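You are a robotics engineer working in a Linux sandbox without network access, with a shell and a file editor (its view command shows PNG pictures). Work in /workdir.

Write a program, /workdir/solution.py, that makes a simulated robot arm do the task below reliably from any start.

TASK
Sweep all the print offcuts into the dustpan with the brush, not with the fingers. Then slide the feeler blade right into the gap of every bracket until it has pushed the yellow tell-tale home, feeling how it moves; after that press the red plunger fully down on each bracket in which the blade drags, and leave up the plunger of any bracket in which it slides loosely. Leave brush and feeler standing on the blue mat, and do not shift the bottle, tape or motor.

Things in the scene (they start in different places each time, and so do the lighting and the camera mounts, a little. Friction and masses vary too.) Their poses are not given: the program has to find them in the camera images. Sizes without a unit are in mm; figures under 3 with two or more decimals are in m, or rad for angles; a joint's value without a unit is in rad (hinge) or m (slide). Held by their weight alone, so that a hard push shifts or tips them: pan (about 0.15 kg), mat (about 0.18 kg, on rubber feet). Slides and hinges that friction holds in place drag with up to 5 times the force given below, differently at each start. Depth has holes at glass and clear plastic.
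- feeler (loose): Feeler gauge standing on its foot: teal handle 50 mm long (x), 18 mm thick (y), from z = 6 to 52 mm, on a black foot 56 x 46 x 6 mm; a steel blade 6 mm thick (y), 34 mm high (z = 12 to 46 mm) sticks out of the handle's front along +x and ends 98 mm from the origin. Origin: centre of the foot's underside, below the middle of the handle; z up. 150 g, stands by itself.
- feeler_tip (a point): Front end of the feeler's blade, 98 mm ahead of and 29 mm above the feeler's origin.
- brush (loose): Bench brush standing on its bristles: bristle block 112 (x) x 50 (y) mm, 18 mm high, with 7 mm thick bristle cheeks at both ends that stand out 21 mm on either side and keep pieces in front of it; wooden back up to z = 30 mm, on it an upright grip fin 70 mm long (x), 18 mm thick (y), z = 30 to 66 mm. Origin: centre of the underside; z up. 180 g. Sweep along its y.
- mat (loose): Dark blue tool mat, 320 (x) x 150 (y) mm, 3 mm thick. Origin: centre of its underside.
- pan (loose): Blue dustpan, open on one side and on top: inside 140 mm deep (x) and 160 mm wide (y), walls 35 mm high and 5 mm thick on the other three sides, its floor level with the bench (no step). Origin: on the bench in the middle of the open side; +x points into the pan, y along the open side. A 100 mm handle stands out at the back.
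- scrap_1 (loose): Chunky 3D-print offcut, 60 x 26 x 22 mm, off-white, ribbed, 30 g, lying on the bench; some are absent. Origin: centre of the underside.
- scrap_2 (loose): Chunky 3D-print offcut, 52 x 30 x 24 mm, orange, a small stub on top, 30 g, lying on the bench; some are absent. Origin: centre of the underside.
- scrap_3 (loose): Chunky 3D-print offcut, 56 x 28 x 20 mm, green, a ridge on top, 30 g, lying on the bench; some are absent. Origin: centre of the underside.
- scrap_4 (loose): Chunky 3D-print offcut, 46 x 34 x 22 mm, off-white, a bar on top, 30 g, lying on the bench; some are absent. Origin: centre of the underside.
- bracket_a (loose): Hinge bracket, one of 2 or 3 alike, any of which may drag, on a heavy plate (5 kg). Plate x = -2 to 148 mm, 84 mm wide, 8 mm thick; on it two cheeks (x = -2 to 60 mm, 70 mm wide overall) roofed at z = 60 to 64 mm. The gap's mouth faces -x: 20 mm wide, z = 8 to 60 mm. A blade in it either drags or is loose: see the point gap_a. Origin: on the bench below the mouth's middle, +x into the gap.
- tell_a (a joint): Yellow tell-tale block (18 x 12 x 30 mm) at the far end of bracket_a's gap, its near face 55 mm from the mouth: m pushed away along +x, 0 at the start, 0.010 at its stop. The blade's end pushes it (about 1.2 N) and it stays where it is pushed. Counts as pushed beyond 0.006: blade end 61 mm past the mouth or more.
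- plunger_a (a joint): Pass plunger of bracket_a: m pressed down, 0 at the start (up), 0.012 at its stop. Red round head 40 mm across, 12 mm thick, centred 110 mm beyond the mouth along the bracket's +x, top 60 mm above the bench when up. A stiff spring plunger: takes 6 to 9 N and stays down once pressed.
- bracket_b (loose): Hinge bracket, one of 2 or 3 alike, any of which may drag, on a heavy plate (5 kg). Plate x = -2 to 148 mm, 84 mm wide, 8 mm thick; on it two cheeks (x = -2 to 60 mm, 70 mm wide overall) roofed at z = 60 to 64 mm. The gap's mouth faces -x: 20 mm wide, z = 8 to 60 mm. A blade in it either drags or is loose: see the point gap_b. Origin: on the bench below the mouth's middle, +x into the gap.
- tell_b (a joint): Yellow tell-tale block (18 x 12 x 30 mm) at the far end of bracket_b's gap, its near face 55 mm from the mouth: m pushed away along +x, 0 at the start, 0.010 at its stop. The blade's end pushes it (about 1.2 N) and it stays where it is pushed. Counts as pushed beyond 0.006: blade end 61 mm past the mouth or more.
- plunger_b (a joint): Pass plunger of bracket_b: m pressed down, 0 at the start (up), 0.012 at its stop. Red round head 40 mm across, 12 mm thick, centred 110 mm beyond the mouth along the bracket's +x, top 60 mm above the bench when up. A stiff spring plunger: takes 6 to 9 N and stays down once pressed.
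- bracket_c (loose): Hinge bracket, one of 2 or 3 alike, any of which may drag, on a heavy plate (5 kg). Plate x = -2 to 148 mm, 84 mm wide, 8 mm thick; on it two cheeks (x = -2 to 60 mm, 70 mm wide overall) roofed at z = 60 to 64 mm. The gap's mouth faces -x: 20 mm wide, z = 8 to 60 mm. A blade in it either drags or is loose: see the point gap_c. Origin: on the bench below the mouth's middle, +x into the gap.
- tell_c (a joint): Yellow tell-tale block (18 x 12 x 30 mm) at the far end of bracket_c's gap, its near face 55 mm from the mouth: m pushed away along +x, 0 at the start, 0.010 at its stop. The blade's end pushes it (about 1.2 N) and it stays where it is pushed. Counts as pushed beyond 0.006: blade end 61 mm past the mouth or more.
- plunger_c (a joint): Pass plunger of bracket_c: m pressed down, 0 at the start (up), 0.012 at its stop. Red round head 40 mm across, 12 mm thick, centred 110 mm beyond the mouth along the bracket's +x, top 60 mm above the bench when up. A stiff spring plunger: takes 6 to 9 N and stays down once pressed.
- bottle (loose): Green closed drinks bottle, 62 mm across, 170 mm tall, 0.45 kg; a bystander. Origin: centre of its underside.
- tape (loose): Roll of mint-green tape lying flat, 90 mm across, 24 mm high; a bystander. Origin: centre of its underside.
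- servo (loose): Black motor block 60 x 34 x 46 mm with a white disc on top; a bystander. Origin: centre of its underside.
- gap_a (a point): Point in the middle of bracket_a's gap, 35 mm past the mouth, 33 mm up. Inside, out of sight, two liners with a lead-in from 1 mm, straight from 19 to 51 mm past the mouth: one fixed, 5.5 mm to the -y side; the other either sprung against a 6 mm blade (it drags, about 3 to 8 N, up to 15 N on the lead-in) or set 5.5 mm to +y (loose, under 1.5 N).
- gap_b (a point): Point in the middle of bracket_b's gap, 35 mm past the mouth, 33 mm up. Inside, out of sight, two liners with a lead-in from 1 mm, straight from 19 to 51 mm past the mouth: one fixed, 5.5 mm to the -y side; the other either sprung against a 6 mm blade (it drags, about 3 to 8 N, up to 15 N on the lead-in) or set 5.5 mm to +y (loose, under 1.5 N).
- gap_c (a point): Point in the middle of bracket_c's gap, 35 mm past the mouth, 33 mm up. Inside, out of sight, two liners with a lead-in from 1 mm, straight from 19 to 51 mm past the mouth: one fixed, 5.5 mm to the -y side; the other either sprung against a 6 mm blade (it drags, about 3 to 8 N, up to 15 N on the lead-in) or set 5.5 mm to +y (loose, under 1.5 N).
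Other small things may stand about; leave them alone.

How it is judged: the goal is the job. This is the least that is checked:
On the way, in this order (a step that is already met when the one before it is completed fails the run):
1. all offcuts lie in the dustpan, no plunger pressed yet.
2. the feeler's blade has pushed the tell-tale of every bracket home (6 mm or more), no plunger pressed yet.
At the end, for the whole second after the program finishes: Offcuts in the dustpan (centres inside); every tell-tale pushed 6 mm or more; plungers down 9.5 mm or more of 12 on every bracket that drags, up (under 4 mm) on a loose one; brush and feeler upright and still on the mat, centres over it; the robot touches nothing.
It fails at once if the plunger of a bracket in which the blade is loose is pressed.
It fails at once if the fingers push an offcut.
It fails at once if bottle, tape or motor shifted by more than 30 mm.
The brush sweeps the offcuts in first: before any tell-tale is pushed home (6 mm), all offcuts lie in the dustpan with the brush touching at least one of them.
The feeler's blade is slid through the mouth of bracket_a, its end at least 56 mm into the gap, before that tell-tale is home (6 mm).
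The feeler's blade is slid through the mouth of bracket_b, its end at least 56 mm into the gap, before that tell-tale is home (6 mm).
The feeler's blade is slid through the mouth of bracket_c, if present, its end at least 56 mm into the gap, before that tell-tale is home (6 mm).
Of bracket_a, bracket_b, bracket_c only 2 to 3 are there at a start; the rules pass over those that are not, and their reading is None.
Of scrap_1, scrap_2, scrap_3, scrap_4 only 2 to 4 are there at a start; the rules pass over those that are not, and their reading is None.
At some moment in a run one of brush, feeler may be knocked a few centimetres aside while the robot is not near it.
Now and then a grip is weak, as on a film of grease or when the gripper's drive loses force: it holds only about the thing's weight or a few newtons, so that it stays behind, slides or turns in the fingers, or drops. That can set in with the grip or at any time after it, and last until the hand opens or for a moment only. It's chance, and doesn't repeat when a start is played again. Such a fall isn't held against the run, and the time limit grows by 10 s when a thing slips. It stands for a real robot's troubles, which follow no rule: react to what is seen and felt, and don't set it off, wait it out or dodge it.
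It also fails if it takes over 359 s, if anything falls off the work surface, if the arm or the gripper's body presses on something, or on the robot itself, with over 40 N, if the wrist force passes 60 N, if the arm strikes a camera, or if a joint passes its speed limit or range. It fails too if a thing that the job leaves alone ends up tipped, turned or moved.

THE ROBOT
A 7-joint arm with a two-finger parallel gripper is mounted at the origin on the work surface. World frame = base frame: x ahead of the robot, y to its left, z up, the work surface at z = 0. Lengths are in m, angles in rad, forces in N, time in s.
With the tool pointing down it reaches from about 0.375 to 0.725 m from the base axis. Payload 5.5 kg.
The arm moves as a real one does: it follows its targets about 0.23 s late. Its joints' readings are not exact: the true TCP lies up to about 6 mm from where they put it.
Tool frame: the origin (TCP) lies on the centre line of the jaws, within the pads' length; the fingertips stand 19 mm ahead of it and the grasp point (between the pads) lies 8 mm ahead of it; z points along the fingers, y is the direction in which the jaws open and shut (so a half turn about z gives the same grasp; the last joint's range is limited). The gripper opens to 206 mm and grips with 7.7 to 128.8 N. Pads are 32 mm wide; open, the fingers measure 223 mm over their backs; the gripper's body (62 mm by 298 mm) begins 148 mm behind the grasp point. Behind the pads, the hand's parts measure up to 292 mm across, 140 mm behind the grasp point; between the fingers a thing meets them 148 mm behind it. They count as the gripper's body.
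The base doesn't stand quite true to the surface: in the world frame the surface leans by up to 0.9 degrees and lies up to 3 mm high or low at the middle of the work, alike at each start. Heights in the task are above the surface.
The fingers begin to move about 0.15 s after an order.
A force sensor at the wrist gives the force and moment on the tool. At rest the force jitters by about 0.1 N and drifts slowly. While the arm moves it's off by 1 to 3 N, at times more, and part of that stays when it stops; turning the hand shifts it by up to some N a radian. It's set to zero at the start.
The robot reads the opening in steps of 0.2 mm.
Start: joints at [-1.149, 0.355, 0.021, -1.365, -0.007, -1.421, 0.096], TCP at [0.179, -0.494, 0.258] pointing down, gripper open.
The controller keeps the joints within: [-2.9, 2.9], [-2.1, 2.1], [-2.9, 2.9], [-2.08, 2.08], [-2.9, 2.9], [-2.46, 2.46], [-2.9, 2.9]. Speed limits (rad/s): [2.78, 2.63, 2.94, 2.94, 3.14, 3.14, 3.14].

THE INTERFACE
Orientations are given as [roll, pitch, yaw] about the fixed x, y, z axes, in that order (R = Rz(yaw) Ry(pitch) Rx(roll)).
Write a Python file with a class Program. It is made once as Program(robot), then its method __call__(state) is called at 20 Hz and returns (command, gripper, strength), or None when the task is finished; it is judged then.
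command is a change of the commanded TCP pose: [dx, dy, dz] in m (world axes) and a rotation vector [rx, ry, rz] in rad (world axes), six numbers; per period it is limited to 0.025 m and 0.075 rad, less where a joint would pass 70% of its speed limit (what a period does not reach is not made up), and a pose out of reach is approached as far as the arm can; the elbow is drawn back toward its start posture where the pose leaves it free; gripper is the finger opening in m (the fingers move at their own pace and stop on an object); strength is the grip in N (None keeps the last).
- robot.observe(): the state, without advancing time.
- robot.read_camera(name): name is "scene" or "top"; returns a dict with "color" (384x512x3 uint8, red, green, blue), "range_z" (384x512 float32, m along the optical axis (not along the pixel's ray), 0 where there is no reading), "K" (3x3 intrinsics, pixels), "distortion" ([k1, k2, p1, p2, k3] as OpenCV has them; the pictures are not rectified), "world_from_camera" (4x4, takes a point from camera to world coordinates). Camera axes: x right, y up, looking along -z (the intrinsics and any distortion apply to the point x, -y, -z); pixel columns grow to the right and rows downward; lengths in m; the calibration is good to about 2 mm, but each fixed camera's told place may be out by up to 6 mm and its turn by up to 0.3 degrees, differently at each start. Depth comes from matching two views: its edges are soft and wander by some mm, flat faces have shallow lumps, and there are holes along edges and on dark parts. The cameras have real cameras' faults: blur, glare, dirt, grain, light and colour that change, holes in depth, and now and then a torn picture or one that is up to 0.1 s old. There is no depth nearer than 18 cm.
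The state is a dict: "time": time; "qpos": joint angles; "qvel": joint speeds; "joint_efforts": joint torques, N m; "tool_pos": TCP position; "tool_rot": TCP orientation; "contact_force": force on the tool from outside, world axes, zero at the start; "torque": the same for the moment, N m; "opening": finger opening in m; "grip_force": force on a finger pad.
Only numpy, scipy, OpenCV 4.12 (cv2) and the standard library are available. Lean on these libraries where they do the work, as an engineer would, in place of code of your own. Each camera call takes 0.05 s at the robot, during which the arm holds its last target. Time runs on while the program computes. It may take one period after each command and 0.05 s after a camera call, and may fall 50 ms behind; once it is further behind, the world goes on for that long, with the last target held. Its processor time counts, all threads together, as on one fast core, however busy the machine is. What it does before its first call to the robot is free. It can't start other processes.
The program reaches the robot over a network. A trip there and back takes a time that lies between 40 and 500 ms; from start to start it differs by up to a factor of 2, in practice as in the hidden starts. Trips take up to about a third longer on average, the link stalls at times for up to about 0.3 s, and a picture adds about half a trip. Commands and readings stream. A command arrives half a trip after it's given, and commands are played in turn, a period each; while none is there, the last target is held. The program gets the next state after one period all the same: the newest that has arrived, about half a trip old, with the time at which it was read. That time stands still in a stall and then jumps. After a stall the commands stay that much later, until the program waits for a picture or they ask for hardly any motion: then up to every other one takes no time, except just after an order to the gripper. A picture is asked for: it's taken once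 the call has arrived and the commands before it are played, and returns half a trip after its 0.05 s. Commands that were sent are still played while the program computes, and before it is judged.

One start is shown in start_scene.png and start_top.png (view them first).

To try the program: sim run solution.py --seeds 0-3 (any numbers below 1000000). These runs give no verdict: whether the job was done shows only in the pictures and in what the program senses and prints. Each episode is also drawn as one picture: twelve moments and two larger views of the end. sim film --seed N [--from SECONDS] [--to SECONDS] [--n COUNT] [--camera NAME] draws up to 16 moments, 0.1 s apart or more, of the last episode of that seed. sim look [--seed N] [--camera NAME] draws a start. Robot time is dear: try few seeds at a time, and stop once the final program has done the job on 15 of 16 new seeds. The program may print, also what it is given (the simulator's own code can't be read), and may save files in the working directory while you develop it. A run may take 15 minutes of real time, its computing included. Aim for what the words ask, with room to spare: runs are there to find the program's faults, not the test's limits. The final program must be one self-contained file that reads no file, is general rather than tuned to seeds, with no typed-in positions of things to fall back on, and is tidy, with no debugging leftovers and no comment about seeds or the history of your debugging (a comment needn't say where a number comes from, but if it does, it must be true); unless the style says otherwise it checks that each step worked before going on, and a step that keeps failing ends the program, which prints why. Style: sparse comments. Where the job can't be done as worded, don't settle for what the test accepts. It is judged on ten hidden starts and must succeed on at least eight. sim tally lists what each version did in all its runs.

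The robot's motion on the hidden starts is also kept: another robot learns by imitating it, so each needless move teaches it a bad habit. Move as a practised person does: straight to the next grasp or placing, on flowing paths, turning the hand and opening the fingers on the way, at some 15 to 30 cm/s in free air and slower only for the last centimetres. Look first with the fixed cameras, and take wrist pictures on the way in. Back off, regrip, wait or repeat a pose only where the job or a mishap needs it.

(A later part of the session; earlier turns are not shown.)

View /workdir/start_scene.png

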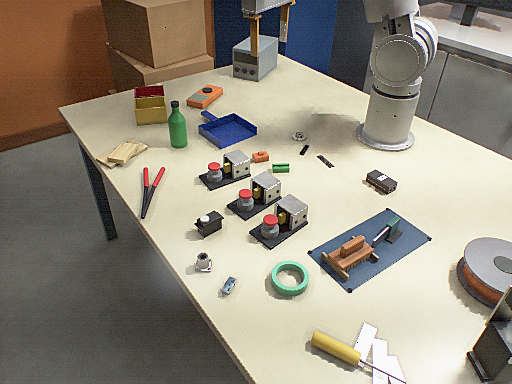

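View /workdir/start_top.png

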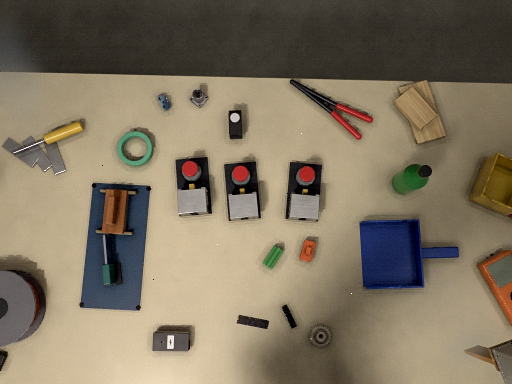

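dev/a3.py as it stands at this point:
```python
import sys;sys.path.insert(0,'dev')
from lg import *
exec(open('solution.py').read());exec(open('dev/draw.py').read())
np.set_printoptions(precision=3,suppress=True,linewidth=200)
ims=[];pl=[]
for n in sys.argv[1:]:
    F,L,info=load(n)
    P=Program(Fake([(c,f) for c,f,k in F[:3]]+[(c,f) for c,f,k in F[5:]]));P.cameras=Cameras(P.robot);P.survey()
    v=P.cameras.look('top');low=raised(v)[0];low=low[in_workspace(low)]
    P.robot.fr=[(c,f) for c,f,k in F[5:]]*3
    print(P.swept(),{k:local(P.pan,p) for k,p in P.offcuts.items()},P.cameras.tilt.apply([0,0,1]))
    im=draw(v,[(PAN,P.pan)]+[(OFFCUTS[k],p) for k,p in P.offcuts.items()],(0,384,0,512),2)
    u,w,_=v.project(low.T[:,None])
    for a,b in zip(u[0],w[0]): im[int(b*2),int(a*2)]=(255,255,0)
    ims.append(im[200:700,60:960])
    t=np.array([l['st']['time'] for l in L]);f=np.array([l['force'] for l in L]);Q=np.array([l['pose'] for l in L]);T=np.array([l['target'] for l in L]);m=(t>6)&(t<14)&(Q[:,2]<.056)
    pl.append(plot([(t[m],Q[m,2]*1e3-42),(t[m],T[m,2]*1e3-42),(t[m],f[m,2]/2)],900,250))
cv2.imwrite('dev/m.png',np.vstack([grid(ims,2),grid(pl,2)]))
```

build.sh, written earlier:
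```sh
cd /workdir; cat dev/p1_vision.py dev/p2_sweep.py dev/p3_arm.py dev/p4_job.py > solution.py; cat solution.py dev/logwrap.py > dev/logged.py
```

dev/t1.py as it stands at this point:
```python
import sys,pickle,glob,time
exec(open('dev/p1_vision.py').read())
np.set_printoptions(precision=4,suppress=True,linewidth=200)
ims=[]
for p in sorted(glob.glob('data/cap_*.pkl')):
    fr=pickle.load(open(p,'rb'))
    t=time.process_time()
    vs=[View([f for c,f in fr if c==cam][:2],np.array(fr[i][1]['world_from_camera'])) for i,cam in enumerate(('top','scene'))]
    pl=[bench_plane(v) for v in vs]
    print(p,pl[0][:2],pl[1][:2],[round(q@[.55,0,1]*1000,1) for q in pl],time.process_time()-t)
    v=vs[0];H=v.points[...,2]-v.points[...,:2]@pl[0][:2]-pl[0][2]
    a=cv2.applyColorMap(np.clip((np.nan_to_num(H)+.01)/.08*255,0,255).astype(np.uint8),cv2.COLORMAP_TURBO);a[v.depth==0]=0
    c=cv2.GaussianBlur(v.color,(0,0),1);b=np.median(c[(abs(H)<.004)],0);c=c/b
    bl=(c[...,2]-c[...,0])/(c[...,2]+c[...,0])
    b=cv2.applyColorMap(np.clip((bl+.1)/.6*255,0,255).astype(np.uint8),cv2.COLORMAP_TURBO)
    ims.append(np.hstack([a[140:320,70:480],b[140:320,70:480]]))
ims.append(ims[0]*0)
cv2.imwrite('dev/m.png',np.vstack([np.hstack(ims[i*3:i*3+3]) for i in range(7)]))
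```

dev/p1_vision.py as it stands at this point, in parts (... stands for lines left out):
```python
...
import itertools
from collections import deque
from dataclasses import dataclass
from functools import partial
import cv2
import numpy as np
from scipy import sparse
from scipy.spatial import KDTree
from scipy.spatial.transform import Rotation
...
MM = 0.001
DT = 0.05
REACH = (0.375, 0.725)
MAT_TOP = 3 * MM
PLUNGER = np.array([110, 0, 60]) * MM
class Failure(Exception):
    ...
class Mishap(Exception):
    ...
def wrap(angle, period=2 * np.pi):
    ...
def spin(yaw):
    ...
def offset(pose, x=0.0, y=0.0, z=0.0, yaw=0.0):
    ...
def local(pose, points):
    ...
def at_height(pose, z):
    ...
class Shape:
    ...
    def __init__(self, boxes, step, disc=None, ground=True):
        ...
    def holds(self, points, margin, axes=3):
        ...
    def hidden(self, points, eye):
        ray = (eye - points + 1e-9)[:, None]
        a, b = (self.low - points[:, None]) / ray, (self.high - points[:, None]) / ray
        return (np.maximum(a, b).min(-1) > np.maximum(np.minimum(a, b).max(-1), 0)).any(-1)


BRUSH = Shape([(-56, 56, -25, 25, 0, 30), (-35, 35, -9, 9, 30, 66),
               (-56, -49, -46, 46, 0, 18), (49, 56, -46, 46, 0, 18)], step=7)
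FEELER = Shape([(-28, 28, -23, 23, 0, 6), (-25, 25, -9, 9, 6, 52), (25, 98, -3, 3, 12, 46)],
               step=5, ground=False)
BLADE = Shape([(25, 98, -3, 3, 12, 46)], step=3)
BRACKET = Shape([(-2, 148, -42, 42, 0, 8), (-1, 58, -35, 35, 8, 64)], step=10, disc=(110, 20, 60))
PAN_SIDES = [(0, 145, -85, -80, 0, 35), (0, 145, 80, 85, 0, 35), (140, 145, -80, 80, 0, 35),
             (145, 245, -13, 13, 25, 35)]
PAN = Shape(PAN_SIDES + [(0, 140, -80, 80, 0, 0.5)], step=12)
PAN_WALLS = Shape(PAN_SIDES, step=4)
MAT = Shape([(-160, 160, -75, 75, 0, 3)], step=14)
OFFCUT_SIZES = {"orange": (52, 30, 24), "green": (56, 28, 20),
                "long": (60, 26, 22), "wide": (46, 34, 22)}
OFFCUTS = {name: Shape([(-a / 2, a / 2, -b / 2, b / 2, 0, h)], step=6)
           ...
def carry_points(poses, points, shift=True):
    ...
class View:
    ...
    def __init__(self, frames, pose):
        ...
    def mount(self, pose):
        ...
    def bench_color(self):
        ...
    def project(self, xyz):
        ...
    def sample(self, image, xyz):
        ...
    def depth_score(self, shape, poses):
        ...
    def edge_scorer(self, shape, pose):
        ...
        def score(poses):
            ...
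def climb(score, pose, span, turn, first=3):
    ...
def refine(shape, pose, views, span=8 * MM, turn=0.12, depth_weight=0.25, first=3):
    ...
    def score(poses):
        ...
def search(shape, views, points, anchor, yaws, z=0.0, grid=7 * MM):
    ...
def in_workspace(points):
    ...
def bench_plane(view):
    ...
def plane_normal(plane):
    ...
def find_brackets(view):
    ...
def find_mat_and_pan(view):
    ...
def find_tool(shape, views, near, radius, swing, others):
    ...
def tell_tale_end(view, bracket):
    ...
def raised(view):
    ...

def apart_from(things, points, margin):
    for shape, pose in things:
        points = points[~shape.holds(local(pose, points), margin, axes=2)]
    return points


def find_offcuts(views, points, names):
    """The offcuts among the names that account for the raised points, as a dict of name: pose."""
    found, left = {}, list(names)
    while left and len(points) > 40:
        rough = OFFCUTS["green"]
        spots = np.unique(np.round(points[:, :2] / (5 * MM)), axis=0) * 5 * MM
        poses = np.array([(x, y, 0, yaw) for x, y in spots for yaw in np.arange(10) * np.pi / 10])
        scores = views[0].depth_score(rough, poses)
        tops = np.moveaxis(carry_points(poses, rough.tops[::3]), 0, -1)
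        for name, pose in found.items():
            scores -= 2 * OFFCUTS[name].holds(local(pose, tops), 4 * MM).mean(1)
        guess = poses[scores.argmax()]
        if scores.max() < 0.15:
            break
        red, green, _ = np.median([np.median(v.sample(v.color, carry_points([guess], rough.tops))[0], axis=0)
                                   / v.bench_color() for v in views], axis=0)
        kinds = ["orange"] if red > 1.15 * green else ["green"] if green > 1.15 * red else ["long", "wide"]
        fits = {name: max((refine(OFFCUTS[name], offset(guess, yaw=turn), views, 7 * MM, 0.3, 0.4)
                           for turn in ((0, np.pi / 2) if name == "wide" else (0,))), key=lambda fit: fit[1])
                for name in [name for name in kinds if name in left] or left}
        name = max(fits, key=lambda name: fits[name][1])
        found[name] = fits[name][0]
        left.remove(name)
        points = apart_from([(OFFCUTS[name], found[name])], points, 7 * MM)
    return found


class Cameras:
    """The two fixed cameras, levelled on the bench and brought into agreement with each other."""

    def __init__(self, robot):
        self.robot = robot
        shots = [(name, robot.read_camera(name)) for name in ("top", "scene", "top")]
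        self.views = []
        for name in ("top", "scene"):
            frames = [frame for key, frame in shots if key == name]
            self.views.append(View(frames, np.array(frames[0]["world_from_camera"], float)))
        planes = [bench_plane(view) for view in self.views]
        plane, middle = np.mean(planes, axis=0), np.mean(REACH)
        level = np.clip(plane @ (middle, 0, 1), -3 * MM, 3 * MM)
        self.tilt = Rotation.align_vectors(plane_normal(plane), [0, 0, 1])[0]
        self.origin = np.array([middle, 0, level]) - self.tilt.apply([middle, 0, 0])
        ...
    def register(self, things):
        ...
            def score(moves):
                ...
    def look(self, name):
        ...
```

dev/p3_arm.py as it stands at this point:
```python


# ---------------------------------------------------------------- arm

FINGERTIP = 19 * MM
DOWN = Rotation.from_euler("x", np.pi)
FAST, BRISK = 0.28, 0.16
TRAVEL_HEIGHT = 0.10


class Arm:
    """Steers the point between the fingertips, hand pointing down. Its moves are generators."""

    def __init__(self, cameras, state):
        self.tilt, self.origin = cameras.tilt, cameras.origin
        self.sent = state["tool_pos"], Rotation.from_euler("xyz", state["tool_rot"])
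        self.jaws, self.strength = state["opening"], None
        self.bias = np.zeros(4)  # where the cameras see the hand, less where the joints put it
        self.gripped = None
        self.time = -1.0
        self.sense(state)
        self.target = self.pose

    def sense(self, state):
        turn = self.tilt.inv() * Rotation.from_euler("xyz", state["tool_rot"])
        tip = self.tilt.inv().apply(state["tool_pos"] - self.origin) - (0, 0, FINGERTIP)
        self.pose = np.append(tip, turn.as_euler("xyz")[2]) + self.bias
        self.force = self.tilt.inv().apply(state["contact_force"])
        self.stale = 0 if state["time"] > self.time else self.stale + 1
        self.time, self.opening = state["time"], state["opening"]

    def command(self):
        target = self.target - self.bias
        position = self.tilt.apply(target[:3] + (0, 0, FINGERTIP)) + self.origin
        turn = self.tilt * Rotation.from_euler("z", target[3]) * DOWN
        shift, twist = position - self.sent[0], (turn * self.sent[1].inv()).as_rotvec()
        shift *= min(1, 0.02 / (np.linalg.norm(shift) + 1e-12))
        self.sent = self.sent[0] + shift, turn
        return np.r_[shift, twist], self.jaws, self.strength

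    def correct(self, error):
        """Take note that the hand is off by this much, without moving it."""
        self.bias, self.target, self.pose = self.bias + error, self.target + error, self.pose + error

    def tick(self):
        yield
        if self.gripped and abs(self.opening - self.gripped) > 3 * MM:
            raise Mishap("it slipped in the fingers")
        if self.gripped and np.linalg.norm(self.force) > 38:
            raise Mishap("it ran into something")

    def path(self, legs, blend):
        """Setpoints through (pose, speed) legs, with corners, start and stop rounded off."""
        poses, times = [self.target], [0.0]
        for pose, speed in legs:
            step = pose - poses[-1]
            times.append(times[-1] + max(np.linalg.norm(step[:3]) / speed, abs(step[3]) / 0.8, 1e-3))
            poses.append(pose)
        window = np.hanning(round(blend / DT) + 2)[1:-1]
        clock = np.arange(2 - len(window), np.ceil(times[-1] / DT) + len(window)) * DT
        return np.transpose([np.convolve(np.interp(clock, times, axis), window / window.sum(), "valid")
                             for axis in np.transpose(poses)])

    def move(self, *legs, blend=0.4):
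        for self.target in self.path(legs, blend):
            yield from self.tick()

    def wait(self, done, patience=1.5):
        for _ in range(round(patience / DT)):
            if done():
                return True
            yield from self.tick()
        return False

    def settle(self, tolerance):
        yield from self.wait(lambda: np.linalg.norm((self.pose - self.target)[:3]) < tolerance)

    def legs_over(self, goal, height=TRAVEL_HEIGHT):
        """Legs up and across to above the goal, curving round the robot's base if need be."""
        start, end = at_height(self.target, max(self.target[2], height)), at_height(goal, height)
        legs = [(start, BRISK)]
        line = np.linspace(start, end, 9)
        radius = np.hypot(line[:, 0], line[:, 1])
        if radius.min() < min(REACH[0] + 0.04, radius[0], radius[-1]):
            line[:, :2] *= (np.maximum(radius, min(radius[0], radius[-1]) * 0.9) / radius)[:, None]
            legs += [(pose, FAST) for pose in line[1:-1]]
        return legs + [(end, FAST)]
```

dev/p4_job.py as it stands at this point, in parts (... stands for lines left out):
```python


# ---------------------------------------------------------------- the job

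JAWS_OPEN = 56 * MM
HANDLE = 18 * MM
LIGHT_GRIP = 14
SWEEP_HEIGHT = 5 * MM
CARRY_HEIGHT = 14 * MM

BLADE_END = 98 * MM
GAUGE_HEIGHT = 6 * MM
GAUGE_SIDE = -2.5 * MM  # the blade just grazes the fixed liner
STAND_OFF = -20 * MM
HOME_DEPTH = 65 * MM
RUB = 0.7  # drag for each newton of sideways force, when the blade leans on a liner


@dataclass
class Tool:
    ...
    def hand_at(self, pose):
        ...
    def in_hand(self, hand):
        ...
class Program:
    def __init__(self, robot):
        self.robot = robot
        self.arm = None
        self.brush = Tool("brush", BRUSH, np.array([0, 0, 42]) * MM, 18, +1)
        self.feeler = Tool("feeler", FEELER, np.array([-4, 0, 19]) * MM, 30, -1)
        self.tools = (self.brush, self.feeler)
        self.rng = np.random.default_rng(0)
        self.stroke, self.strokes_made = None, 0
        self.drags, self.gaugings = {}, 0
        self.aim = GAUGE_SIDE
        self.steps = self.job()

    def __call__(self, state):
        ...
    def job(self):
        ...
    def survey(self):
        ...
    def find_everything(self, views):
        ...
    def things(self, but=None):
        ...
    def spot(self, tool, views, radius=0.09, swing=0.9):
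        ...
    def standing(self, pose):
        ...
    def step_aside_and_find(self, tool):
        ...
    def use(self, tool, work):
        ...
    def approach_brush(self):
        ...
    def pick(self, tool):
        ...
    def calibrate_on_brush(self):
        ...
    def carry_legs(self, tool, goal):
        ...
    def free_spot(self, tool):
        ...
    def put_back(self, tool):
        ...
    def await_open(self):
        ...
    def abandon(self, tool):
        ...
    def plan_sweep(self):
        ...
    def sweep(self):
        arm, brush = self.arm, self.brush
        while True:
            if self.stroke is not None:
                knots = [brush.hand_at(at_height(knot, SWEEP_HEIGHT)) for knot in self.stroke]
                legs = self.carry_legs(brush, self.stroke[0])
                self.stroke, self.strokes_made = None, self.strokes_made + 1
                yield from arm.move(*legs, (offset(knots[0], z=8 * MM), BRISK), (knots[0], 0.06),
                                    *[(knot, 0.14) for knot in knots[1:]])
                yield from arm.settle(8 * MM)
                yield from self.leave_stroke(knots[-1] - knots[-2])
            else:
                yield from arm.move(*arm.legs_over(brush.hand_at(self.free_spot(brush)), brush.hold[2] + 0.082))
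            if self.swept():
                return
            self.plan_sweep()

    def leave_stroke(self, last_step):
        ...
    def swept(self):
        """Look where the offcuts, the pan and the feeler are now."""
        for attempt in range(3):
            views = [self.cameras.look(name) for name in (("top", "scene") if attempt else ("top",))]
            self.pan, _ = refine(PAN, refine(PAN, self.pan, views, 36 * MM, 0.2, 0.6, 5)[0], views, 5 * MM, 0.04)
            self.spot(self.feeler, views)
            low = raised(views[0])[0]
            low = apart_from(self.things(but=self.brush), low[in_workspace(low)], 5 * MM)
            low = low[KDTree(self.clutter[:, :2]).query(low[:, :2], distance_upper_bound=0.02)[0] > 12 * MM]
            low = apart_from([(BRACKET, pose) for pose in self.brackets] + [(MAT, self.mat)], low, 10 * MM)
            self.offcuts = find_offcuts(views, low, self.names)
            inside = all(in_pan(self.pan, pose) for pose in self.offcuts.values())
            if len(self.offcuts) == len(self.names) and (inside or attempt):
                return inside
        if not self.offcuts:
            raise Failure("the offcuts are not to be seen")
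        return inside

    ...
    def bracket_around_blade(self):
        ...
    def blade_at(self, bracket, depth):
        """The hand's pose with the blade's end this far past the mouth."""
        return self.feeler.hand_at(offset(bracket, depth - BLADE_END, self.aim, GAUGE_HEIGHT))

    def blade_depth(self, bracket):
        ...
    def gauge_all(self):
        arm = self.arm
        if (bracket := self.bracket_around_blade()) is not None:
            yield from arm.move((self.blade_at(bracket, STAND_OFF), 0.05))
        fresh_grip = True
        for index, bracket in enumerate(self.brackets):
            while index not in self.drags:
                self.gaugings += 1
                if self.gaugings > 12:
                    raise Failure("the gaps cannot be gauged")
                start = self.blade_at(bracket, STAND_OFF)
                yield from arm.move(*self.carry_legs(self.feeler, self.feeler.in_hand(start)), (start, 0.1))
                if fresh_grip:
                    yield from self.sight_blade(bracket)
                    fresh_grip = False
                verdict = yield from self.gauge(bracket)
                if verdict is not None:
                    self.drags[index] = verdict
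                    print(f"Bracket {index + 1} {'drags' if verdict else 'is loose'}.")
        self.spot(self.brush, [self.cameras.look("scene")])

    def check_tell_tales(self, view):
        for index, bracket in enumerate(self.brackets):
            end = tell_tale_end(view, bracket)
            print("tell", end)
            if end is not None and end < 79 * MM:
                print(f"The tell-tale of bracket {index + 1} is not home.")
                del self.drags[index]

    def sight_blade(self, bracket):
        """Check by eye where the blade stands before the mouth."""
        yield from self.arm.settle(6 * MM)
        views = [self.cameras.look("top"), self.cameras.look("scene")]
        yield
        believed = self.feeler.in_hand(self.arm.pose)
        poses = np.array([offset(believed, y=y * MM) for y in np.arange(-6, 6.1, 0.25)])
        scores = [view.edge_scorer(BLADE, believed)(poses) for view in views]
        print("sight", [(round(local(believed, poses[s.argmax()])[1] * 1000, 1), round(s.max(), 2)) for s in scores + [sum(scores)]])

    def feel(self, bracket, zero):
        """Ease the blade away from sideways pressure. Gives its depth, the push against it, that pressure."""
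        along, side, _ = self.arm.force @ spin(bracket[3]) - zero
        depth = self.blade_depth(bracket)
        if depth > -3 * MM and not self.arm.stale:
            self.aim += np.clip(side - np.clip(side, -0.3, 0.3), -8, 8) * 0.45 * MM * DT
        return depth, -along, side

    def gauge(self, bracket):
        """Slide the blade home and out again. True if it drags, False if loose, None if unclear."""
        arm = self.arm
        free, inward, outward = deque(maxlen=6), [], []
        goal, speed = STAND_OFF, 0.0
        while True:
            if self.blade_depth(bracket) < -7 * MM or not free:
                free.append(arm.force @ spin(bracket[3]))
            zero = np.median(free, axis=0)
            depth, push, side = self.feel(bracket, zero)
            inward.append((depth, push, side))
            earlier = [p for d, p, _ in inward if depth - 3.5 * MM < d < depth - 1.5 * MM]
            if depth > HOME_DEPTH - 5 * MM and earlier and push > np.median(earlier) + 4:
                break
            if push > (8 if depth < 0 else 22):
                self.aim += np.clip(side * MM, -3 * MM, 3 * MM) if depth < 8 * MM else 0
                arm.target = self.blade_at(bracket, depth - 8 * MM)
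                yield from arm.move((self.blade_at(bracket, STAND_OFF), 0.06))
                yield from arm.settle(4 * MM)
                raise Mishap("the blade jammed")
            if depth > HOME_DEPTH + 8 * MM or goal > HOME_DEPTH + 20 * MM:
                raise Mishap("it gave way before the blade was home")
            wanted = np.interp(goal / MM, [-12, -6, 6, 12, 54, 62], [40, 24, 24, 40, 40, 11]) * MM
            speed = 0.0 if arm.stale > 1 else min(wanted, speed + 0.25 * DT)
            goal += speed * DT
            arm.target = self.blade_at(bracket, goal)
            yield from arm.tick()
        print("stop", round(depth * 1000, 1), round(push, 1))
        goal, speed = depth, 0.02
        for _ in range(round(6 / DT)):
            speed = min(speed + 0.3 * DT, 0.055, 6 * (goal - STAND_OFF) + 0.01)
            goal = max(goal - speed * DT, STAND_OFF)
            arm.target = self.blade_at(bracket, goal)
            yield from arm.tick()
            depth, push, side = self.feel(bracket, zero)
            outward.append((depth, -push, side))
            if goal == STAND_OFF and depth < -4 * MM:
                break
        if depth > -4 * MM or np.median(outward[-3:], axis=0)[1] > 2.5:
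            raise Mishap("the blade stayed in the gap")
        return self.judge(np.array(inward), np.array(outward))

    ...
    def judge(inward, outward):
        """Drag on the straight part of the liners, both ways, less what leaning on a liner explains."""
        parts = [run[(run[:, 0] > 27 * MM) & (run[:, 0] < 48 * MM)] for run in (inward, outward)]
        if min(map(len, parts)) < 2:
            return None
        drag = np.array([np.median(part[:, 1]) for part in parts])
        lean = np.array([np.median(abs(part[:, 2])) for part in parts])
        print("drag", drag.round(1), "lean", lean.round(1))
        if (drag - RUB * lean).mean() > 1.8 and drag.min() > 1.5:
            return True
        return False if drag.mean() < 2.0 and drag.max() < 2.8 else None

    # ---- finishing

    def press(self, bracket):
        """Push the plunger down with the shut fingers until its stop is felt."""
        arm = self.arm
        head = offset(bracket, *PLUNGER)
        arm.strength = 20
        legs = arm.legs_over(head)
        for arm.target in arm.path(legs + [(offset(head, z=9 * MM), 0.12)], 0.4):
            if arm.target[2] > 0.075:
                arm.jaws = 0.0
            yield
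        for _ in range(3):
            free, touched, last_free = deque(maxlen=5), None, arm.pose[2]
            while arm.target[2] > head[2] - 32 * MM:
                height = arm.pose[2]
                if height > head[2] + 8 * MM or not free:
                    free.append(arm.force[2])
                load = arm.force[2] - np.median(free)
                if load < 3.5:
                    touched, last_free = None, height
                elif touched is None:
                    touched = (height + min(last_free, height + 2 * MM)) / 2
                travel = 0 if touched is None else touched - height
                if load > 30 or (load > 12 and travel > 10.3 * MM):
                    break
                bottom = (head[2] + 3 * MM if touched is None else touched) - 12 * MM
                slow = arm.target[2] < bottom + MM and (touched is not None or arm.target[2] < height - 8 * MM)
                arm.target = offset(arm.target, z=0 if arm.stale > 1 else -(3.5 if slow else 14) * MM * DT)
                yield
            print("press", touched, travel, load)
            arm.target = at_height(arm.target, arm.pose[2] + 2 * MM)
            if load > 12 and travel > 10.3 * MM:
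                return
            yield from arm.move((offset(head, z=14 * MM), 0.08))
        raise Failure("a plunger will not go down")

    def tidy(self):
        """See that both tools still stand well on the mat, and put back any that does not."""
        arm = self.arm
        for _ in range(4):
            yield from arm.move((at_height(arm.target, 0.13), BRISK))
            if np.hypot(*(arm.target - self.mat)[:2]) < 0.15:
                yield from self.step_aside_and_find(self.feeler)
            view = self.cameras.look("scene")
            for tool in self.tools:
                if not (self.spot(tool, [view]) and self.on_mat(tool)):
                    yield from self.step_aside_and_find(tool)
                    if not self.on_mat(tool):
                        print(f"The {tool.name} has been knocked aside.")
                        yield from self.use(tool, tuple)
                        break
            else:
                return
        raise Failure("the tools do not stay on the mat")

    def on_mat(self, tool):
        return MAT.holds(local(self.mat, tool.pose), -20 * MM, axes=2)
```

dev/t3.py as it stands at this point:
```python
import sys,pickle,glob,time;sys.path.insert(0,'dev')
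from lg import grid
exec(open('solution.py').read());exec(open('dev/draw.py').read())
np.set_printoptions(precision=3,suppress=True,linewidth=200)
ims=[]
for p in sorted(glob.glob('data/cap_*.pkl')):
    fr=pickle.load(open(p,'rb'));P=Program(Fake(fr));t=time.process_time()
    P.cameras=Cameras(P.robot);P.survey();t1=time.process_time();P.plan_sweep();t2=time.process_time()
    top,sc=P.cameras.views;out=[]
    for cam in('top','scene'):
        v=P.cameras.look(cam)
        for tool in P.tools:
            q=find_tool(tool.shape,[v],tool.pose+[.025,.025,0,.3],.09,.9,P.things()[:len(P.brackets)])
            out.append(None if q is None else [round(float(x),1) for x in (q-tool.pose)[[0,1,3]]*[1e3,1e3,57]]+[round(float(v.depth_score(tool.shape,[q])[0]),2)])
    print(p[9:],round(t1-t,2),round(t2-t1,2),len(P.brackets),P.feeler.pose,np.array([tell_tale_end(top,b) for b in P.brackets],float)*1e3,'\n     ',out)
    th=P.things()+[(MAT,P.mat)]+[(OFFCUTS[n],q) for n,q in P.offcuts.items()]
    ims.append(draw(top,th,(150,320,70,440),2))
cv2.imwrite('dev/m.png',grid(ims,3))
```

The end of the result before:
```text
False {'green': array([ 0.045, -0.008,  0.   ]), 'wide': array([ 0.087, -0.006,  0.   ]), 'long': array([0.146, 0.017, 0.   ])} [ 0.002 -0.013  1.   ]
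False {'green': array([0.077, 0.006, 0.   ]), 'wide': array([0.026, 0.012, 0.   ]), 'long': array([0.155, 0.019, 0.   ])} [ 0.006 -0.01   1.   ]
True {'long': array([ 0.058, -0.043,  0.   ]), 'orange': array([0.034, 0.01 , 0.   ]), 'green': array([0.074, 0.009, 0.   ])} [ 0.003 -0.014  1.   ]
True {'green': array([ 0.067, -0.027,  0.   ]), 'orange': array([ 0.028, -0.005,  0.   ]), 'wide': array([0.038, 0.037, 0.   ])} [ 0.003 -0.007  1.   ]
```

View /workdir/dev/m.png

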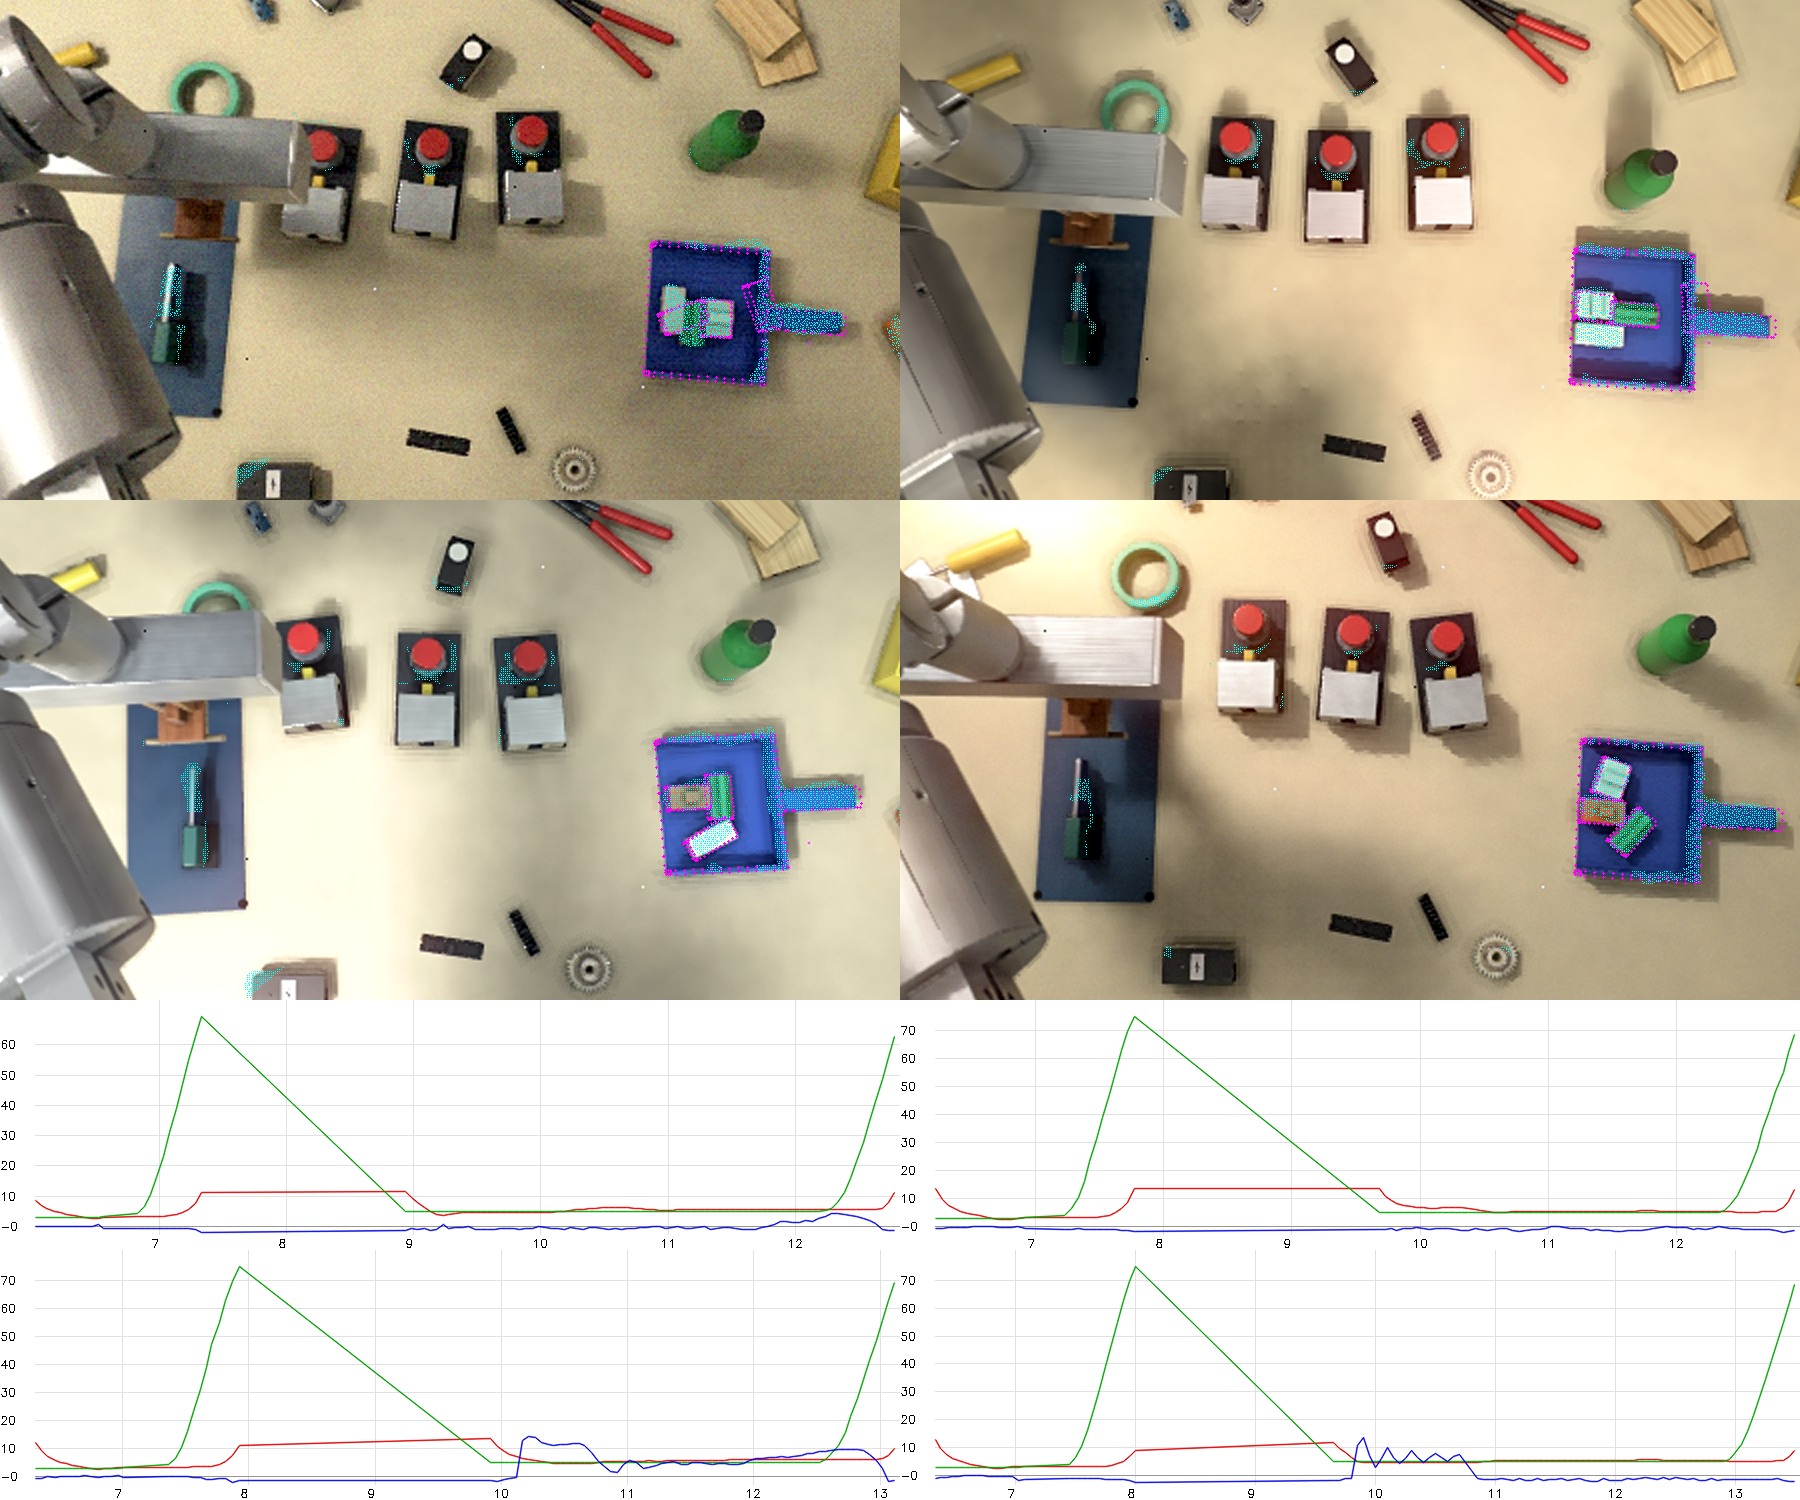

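```bash
cd /workdir; python3 - <<'E'
s=open('dev/p1_vision.py').read()
s=s.replace('BLADE = Shape([(25, 98, -3, 3, 12, 46)], step=3)\n','')
a=s.index("def find_offcuts");b=s.index("class Cameras")
s=s[:a]+'''def find_offcuts(views, points, names):
    """The offcuts among the names that account for the raised points, as a dict of name: pose."""
    top = views[0]
    color = cv2.GaussianBlur(top.color, (0, 0), 0.7) + 1
    red, green, _ = np.moveaxis(color / top.bench_color(), -1, 0)
    blue = (color[..., 2] > 1.25 * color[..., 0]) & (color[..., 2] > 1.08 * color[..., 1])
    masks = {"orange": red > 1.2 * green, "green": (green > 1.15 * red) & ~blue}
    white = ~(blue | masks["orange"] | masks["green"]) & (top.points[..., 2] > 9 * MM)
    if len(points):
        points = points[top.sample(np.float32(blue), points.T[:, None])[0] < 0.5]
    spots = np.unique(np.round(points[:, :2] / (5 * MM)), axis=0) * 5 * MM
    poses = np.array([(x, y, 0, yaw) for x, y in spots for yaw in np.arange(12) * np.pi / 12])
    if len(points) < 40:
        return {}
    scores = {}
    for name in names:
        shape, mask = OFFCUTS[name], np.float32(masks.get(name, white))
        scores[name] = (top.depth_score(shape, poses) + top.sample(mask, carry_points(poses, shape.tops)).mean(1)
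                        - 0.3 * top.sample(mask, carry_points(poses, shape.air)).mean(1))
    probes = np.moveaxis(carry_points(poses, OFFCUTS["green"].tops[::3]), 0, -1)
    found = {}
    while scores and len(points) > 40:
        best = max(score.max() for score in scores.values())
        if best < 0.45:
            break
        fits = {name: refine(OFFCUTS[name], poses[score.argmax()], views, 6 * MM, 0.25, 0.3)
                for name, score in scores.items() if score.max() > best - 0.15}
        name = max(fits, key=lambda name: fits[name][1])
        found[name] = fits[name][0]
        del scores[name]
        overlap = OFFCUTS[name].holds(local(found[name], probes), 0, axes=2).mean(1)
        scores = {other: score - 3 * overlap for other, score in scores.items()}
        points = apart_from([(OFFCUTS[name], found[name])], points, 6 * MM)
    return found


'''+s[b:]
open('dev/p1_vision.py','w').write(s)

s=open('dev/p3_arm.py').read()
s=s.replace('''    def move(self, *legs, blend=0.4):
        for self.target in self.path(legs, blend):
            yield from self.tick()
''','''    def move(self, *legs, skim=False):
        """Follow the legs; when skimming the bench, rise as far as needed not to press on it."""
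        rise = 0.0
        for pose in self.path(legs):
            rise += self.relief() if skim else 0
            self.target = pose + (0, 0, rise, 0)
            yield from self.tick()

    def relief(self):
        return 0.0 if self.stale else np.clip(self.force[2] - 1.5, 0, 12) * 0.5 * MM * DT
''').replace("def path(self, legs, blend):","def path(self, legs):").replace("round(blend / DT)","round(BLEND / DT)").replace("TRAVEL_HEIGHT = 0.10\n","BLEND = 0.4\nTRAVEL_HEIGHT = 0.10\n")
open('dev/p3_arm.py','w').write(s)

s=open('dev/p4_job.py').read()
s=s.replace("SWEEP_HEIGHT = 5 * MM","SWEEP_HEIGHT = 8 * MM").replace("GAUGE_HEIGHT = 6 * MM","GAUGE_HEIGHT = 8 * MM").replace("CARRY_HEIGHT = 14","CARRY_HEIGHT = 16")
s=s.replace("GAUGE_SIDE = -2.5 * MM  # the blade just grazes the fixed liner","GAUGE_SIDE = -2 * MM  # the blade runs close along the fixed liner")
s=s.replace("RUB = 0.7","RUB = 0.65").replace("* MM, 30, -1)","* MM, 40, -1)")
s=s.replace("for knot in knots[1:]])","for knot in knots[1:]], skim=True)")
a=s.index("    def sight_blade");b=s.index("    def feel(")
s=s[:a]+s[b:]
s=s.replace('''                if fresh_grip:
                    yield from self.sight_blade(bracket)
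                    fresh_grip = False
''','').replace("        fresh_grip = True\n","")
s=s.replace("self.aim = GAUGE_SIDE","self.aim, self.lift = GAUGE_SIDE, GAUGE_HEIGHT").replace("self.aim, GAUGE_HEIGHT))","self.aim, self.lift))")
s=s.replace('''-8, 8) * 0.45 * MM * DT
''','''-6, 6) * 0.65 * MM * DT
        if depth < 15 * MM:
            self.lift = min(self.lift + self.arm.relief(), GAUGE_HEIGHT + 4 * MM)
''')
s=s.replace("if push > (8 if depth < 0 else 22):","if push > np.interp(depth / MM, [-2, 4, 45, 55], [8, 22, 25, 32]):")
a=s.index("        lean = np.array(");b=s.index("    # ---- finishing")
s=s[:a]+'''        lean = np.array([np.median(part[:, 2]) for part in parts])
        print("drag", drag.round(1), "lean", lean.round(1))
        if drag.min() > 2.2 and (drag - abs(lean)).mean() > 1.8:
            return True
        unexplained = drag - RUB * np.clip(lean, 0, 4)
        return False if unexplained.mean() < 1.4 and unexplained.max() < 2.0 else None

'''+s[b:]
a=s.index("    def press(");b=s.index("    def on_mat")
s=s[:a]+'''    def press(self, bracket):
        """Push the plunger down with the shut fingers until its stop is felt."""
        arm = self.arm
        head = offset(bracket, *PLUNGER)
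        above = offset(head, z=12 * MM)
        for arm.target in arm.path(arm.legs_over(head) + [(above, 0.12)]):
            if arm.target[2] > 0.08 and np.hypot(*(arm.target - self.feeler.pose)[:2]) > 0.03:
                arm.jaws = 0.0
            yield
        for _ in range(3):
            free, touched, last_free = deque(maxlen=5), None, arm.pose[2]
            while arm.target[2] > head[2] - 32 * MM:
                height = arm.pose[2]
                if height > above[2] or not free:
                    free.append(arm.force[2])
                load = arm.force[2] - np.median(free)
                if load < 3.5:
                    touched, last_free = None, height
                elif touched is None:
                    touched = (height + min(last_free, height + 2 * MM)) / 2
                left = PLUNGER_TRAVEL - (0 if touched is None else touched - height)
                home = load > 11.5 and left < 1.5 * MM
                if home or load > 25:
                    break
                speed = 0 if arm.stale > 1 else np.clip((left - 2 * MM) / 0.7, 2 * MM, 14 * MM)
                arm.target = offset(arm.target, z=-speed * DT)
                yield
            print("press", touched, left, load)
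            arm.target = at_height(arm.target, arm.pose[2] + 2 * MM)
            if home:
                return
            yield from arm.move((offset(above, z=6 * MM), 0.08))
        raise Failure("a plunger will not go down")

    def tidy(self):
        """Lift the hand clear, see that both tools stand well on the mat, and put back any that does not."""
        for _ in range(4):
            yield from self.arm.move((at_height(self.arm.target, 0.13), BRISK))
            view = self.cameras.look("scene")
            for tool in self.tools:
                if not self.spot(tool, [view]):
                    yield from self.step_aside_and_find(tool)
                if not self.on_mat(tool):
                    print(f"The {tool.name} has been knocked aside.")
                    yield from self.use(tool, tuple)
                    break
            else:
                return
        raise Failure("the tools do not stay on the mat")

'''+s[b:]
s=s.replace("RUB = 0.65","PLUNGER_TRAVEL = 12 * MM\nRUB = 0.65")
s=s.replace('''            inside = all(in_pan(self.pan, pose) for pose in self.offcuts.values())
            if len(self.offcuts) == len(self.names) and (inside or attempt):
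                return inside
        if not self.offcuts:
            raise Failure("the offcuts are not to be seen")
        return inside
''','''            if all(in_pan(self.pan, pose) for pose in self.offcuts.values()):
                if len(self.offcuts) == len(self.names):
                    return True
            elif attempt:
                return False
        if not self.offcuts or len(apart_from([(PAN, self.pan)], low, 15 * MM)) > 60:
            raise Failure("the offcuts cannot be made out")
        return True
''')
open('dev/p4_job.py','w').write(s)
E
sh dev/build.sh; python3 dev/a3.py 76197792 81977311 85427996 82976450; cp dev/m.png dev/m2.png; sed -i 's/P.feeler.pose,/P.names,/' dev/t3.py; python3 dev/t3.py | grep pkl
```

View /workdir/dev/m2.png

```text
True {'wide': array([ 0.085, -0.007,  0.   ]), 'long': array([ 0.028, -0.002,  0.   ]), 'green': array([ 0.057, -0.016,  0.   ])} [ 0.002 -0.013  1.   ]
True {'wide': array([0.024, 0.016, 0.   ]), 'long': array([ 0.032, -0.023,  0.   ]), 'green': array([0.079, 0.006, 0.   ])} [ 0.006 -0.01   1.   ]
True {'orange': array([0.034, 0.01 , 0.   ]), 'long': array([ 0.059, -0.043,  0.   ]), 'green': array([0.074, 0.009, 0.   ])} [ 0.003 -0.014  1.   ]
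True {'wide': array([0.038, 0.038, 0.   ]), 'orange': array([ 0.028, -0.005,  0.   ]), 'green': array([ 0.067, -0.028,  0.   ])} [ 0.003 -0.007  1.   ]
107218257.pkl 1.85 0.45 2 ['green', 'orange', 'long', 'wide'] [73.5 73.5] 
116310549.pkl 2.26 0.47 3 ['green', 'long'] [74.5 73.5 73.5] 
123610364.pkl 1.71 0.47 3 ['green', 'orange'] [74.  74.  73.5] 
129357414.pkl 1.84 0.43 3 ['wide', 'long'] [74.  74.  74.5] 
1799222649748.pkl 1.96 0.46 3 ['green', 'long', 'wide'] [73.5 74.  74. ] 
1799222649881.pkl 1.92 0.46 3 ['long', 'wide', 'green'] [73.5 73.  74. ] 
1799222649990.pkl 1.99 0.47 3 ['green', 'wide', 'orange'] [73. 73. 73.] 
1799222650603.pkl 2.23 0.36 3 ['long', 'orange', 'green'] [74.  73.  74.5] 
54163186.pkl 1.88 0.53 3 ['orange', 'green'] [73.5 73.5 72.5] 
74335687.pkl 1.76 0.52 2 ['green', 'long'] [74. 73.] 
77784240.pkl 2.32 0.56 2 ['orange', 'wide', 'green', 'long'] [74.5 74. ] 
78156295.pkl 2.14 0.58 3 ['green', 'orange', 'wide'] [74.5 74.  73. ] 
83227262.pkl 2.34 0.47 2 ['green', 'orange', 'wide', 'long'] [73.  73.5] 
84410770.pkl 2.03 1.5 3 ['green', 'orange', 'wide', 'long'] [73.  72.5 73.5] 
88240180.pkl 2.19 0.48 3 ['green', 'orange'] [74.5 74.  74. ] 
89321185.pkl 2.17 0.51 3 ['green', 'long'] [73.  74.  73.5] 
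89393446.pkl 2.38 0.51 3 ['orange', 'wide', 'long'] [73.  73.  72.5] 
90986921.pkl 2.22 0.57 3 ['green', 'long'] [74.  73.5 73.5] 
92180253.pkl 2.14 0.5 3 ['long', 'orange', 'wide'] [73.5 73.5 73.5] 
96610353.pkl 1.91 0.51 2 ['green', 'orange', 'long', 'wide'] [74.5 74. ]
```

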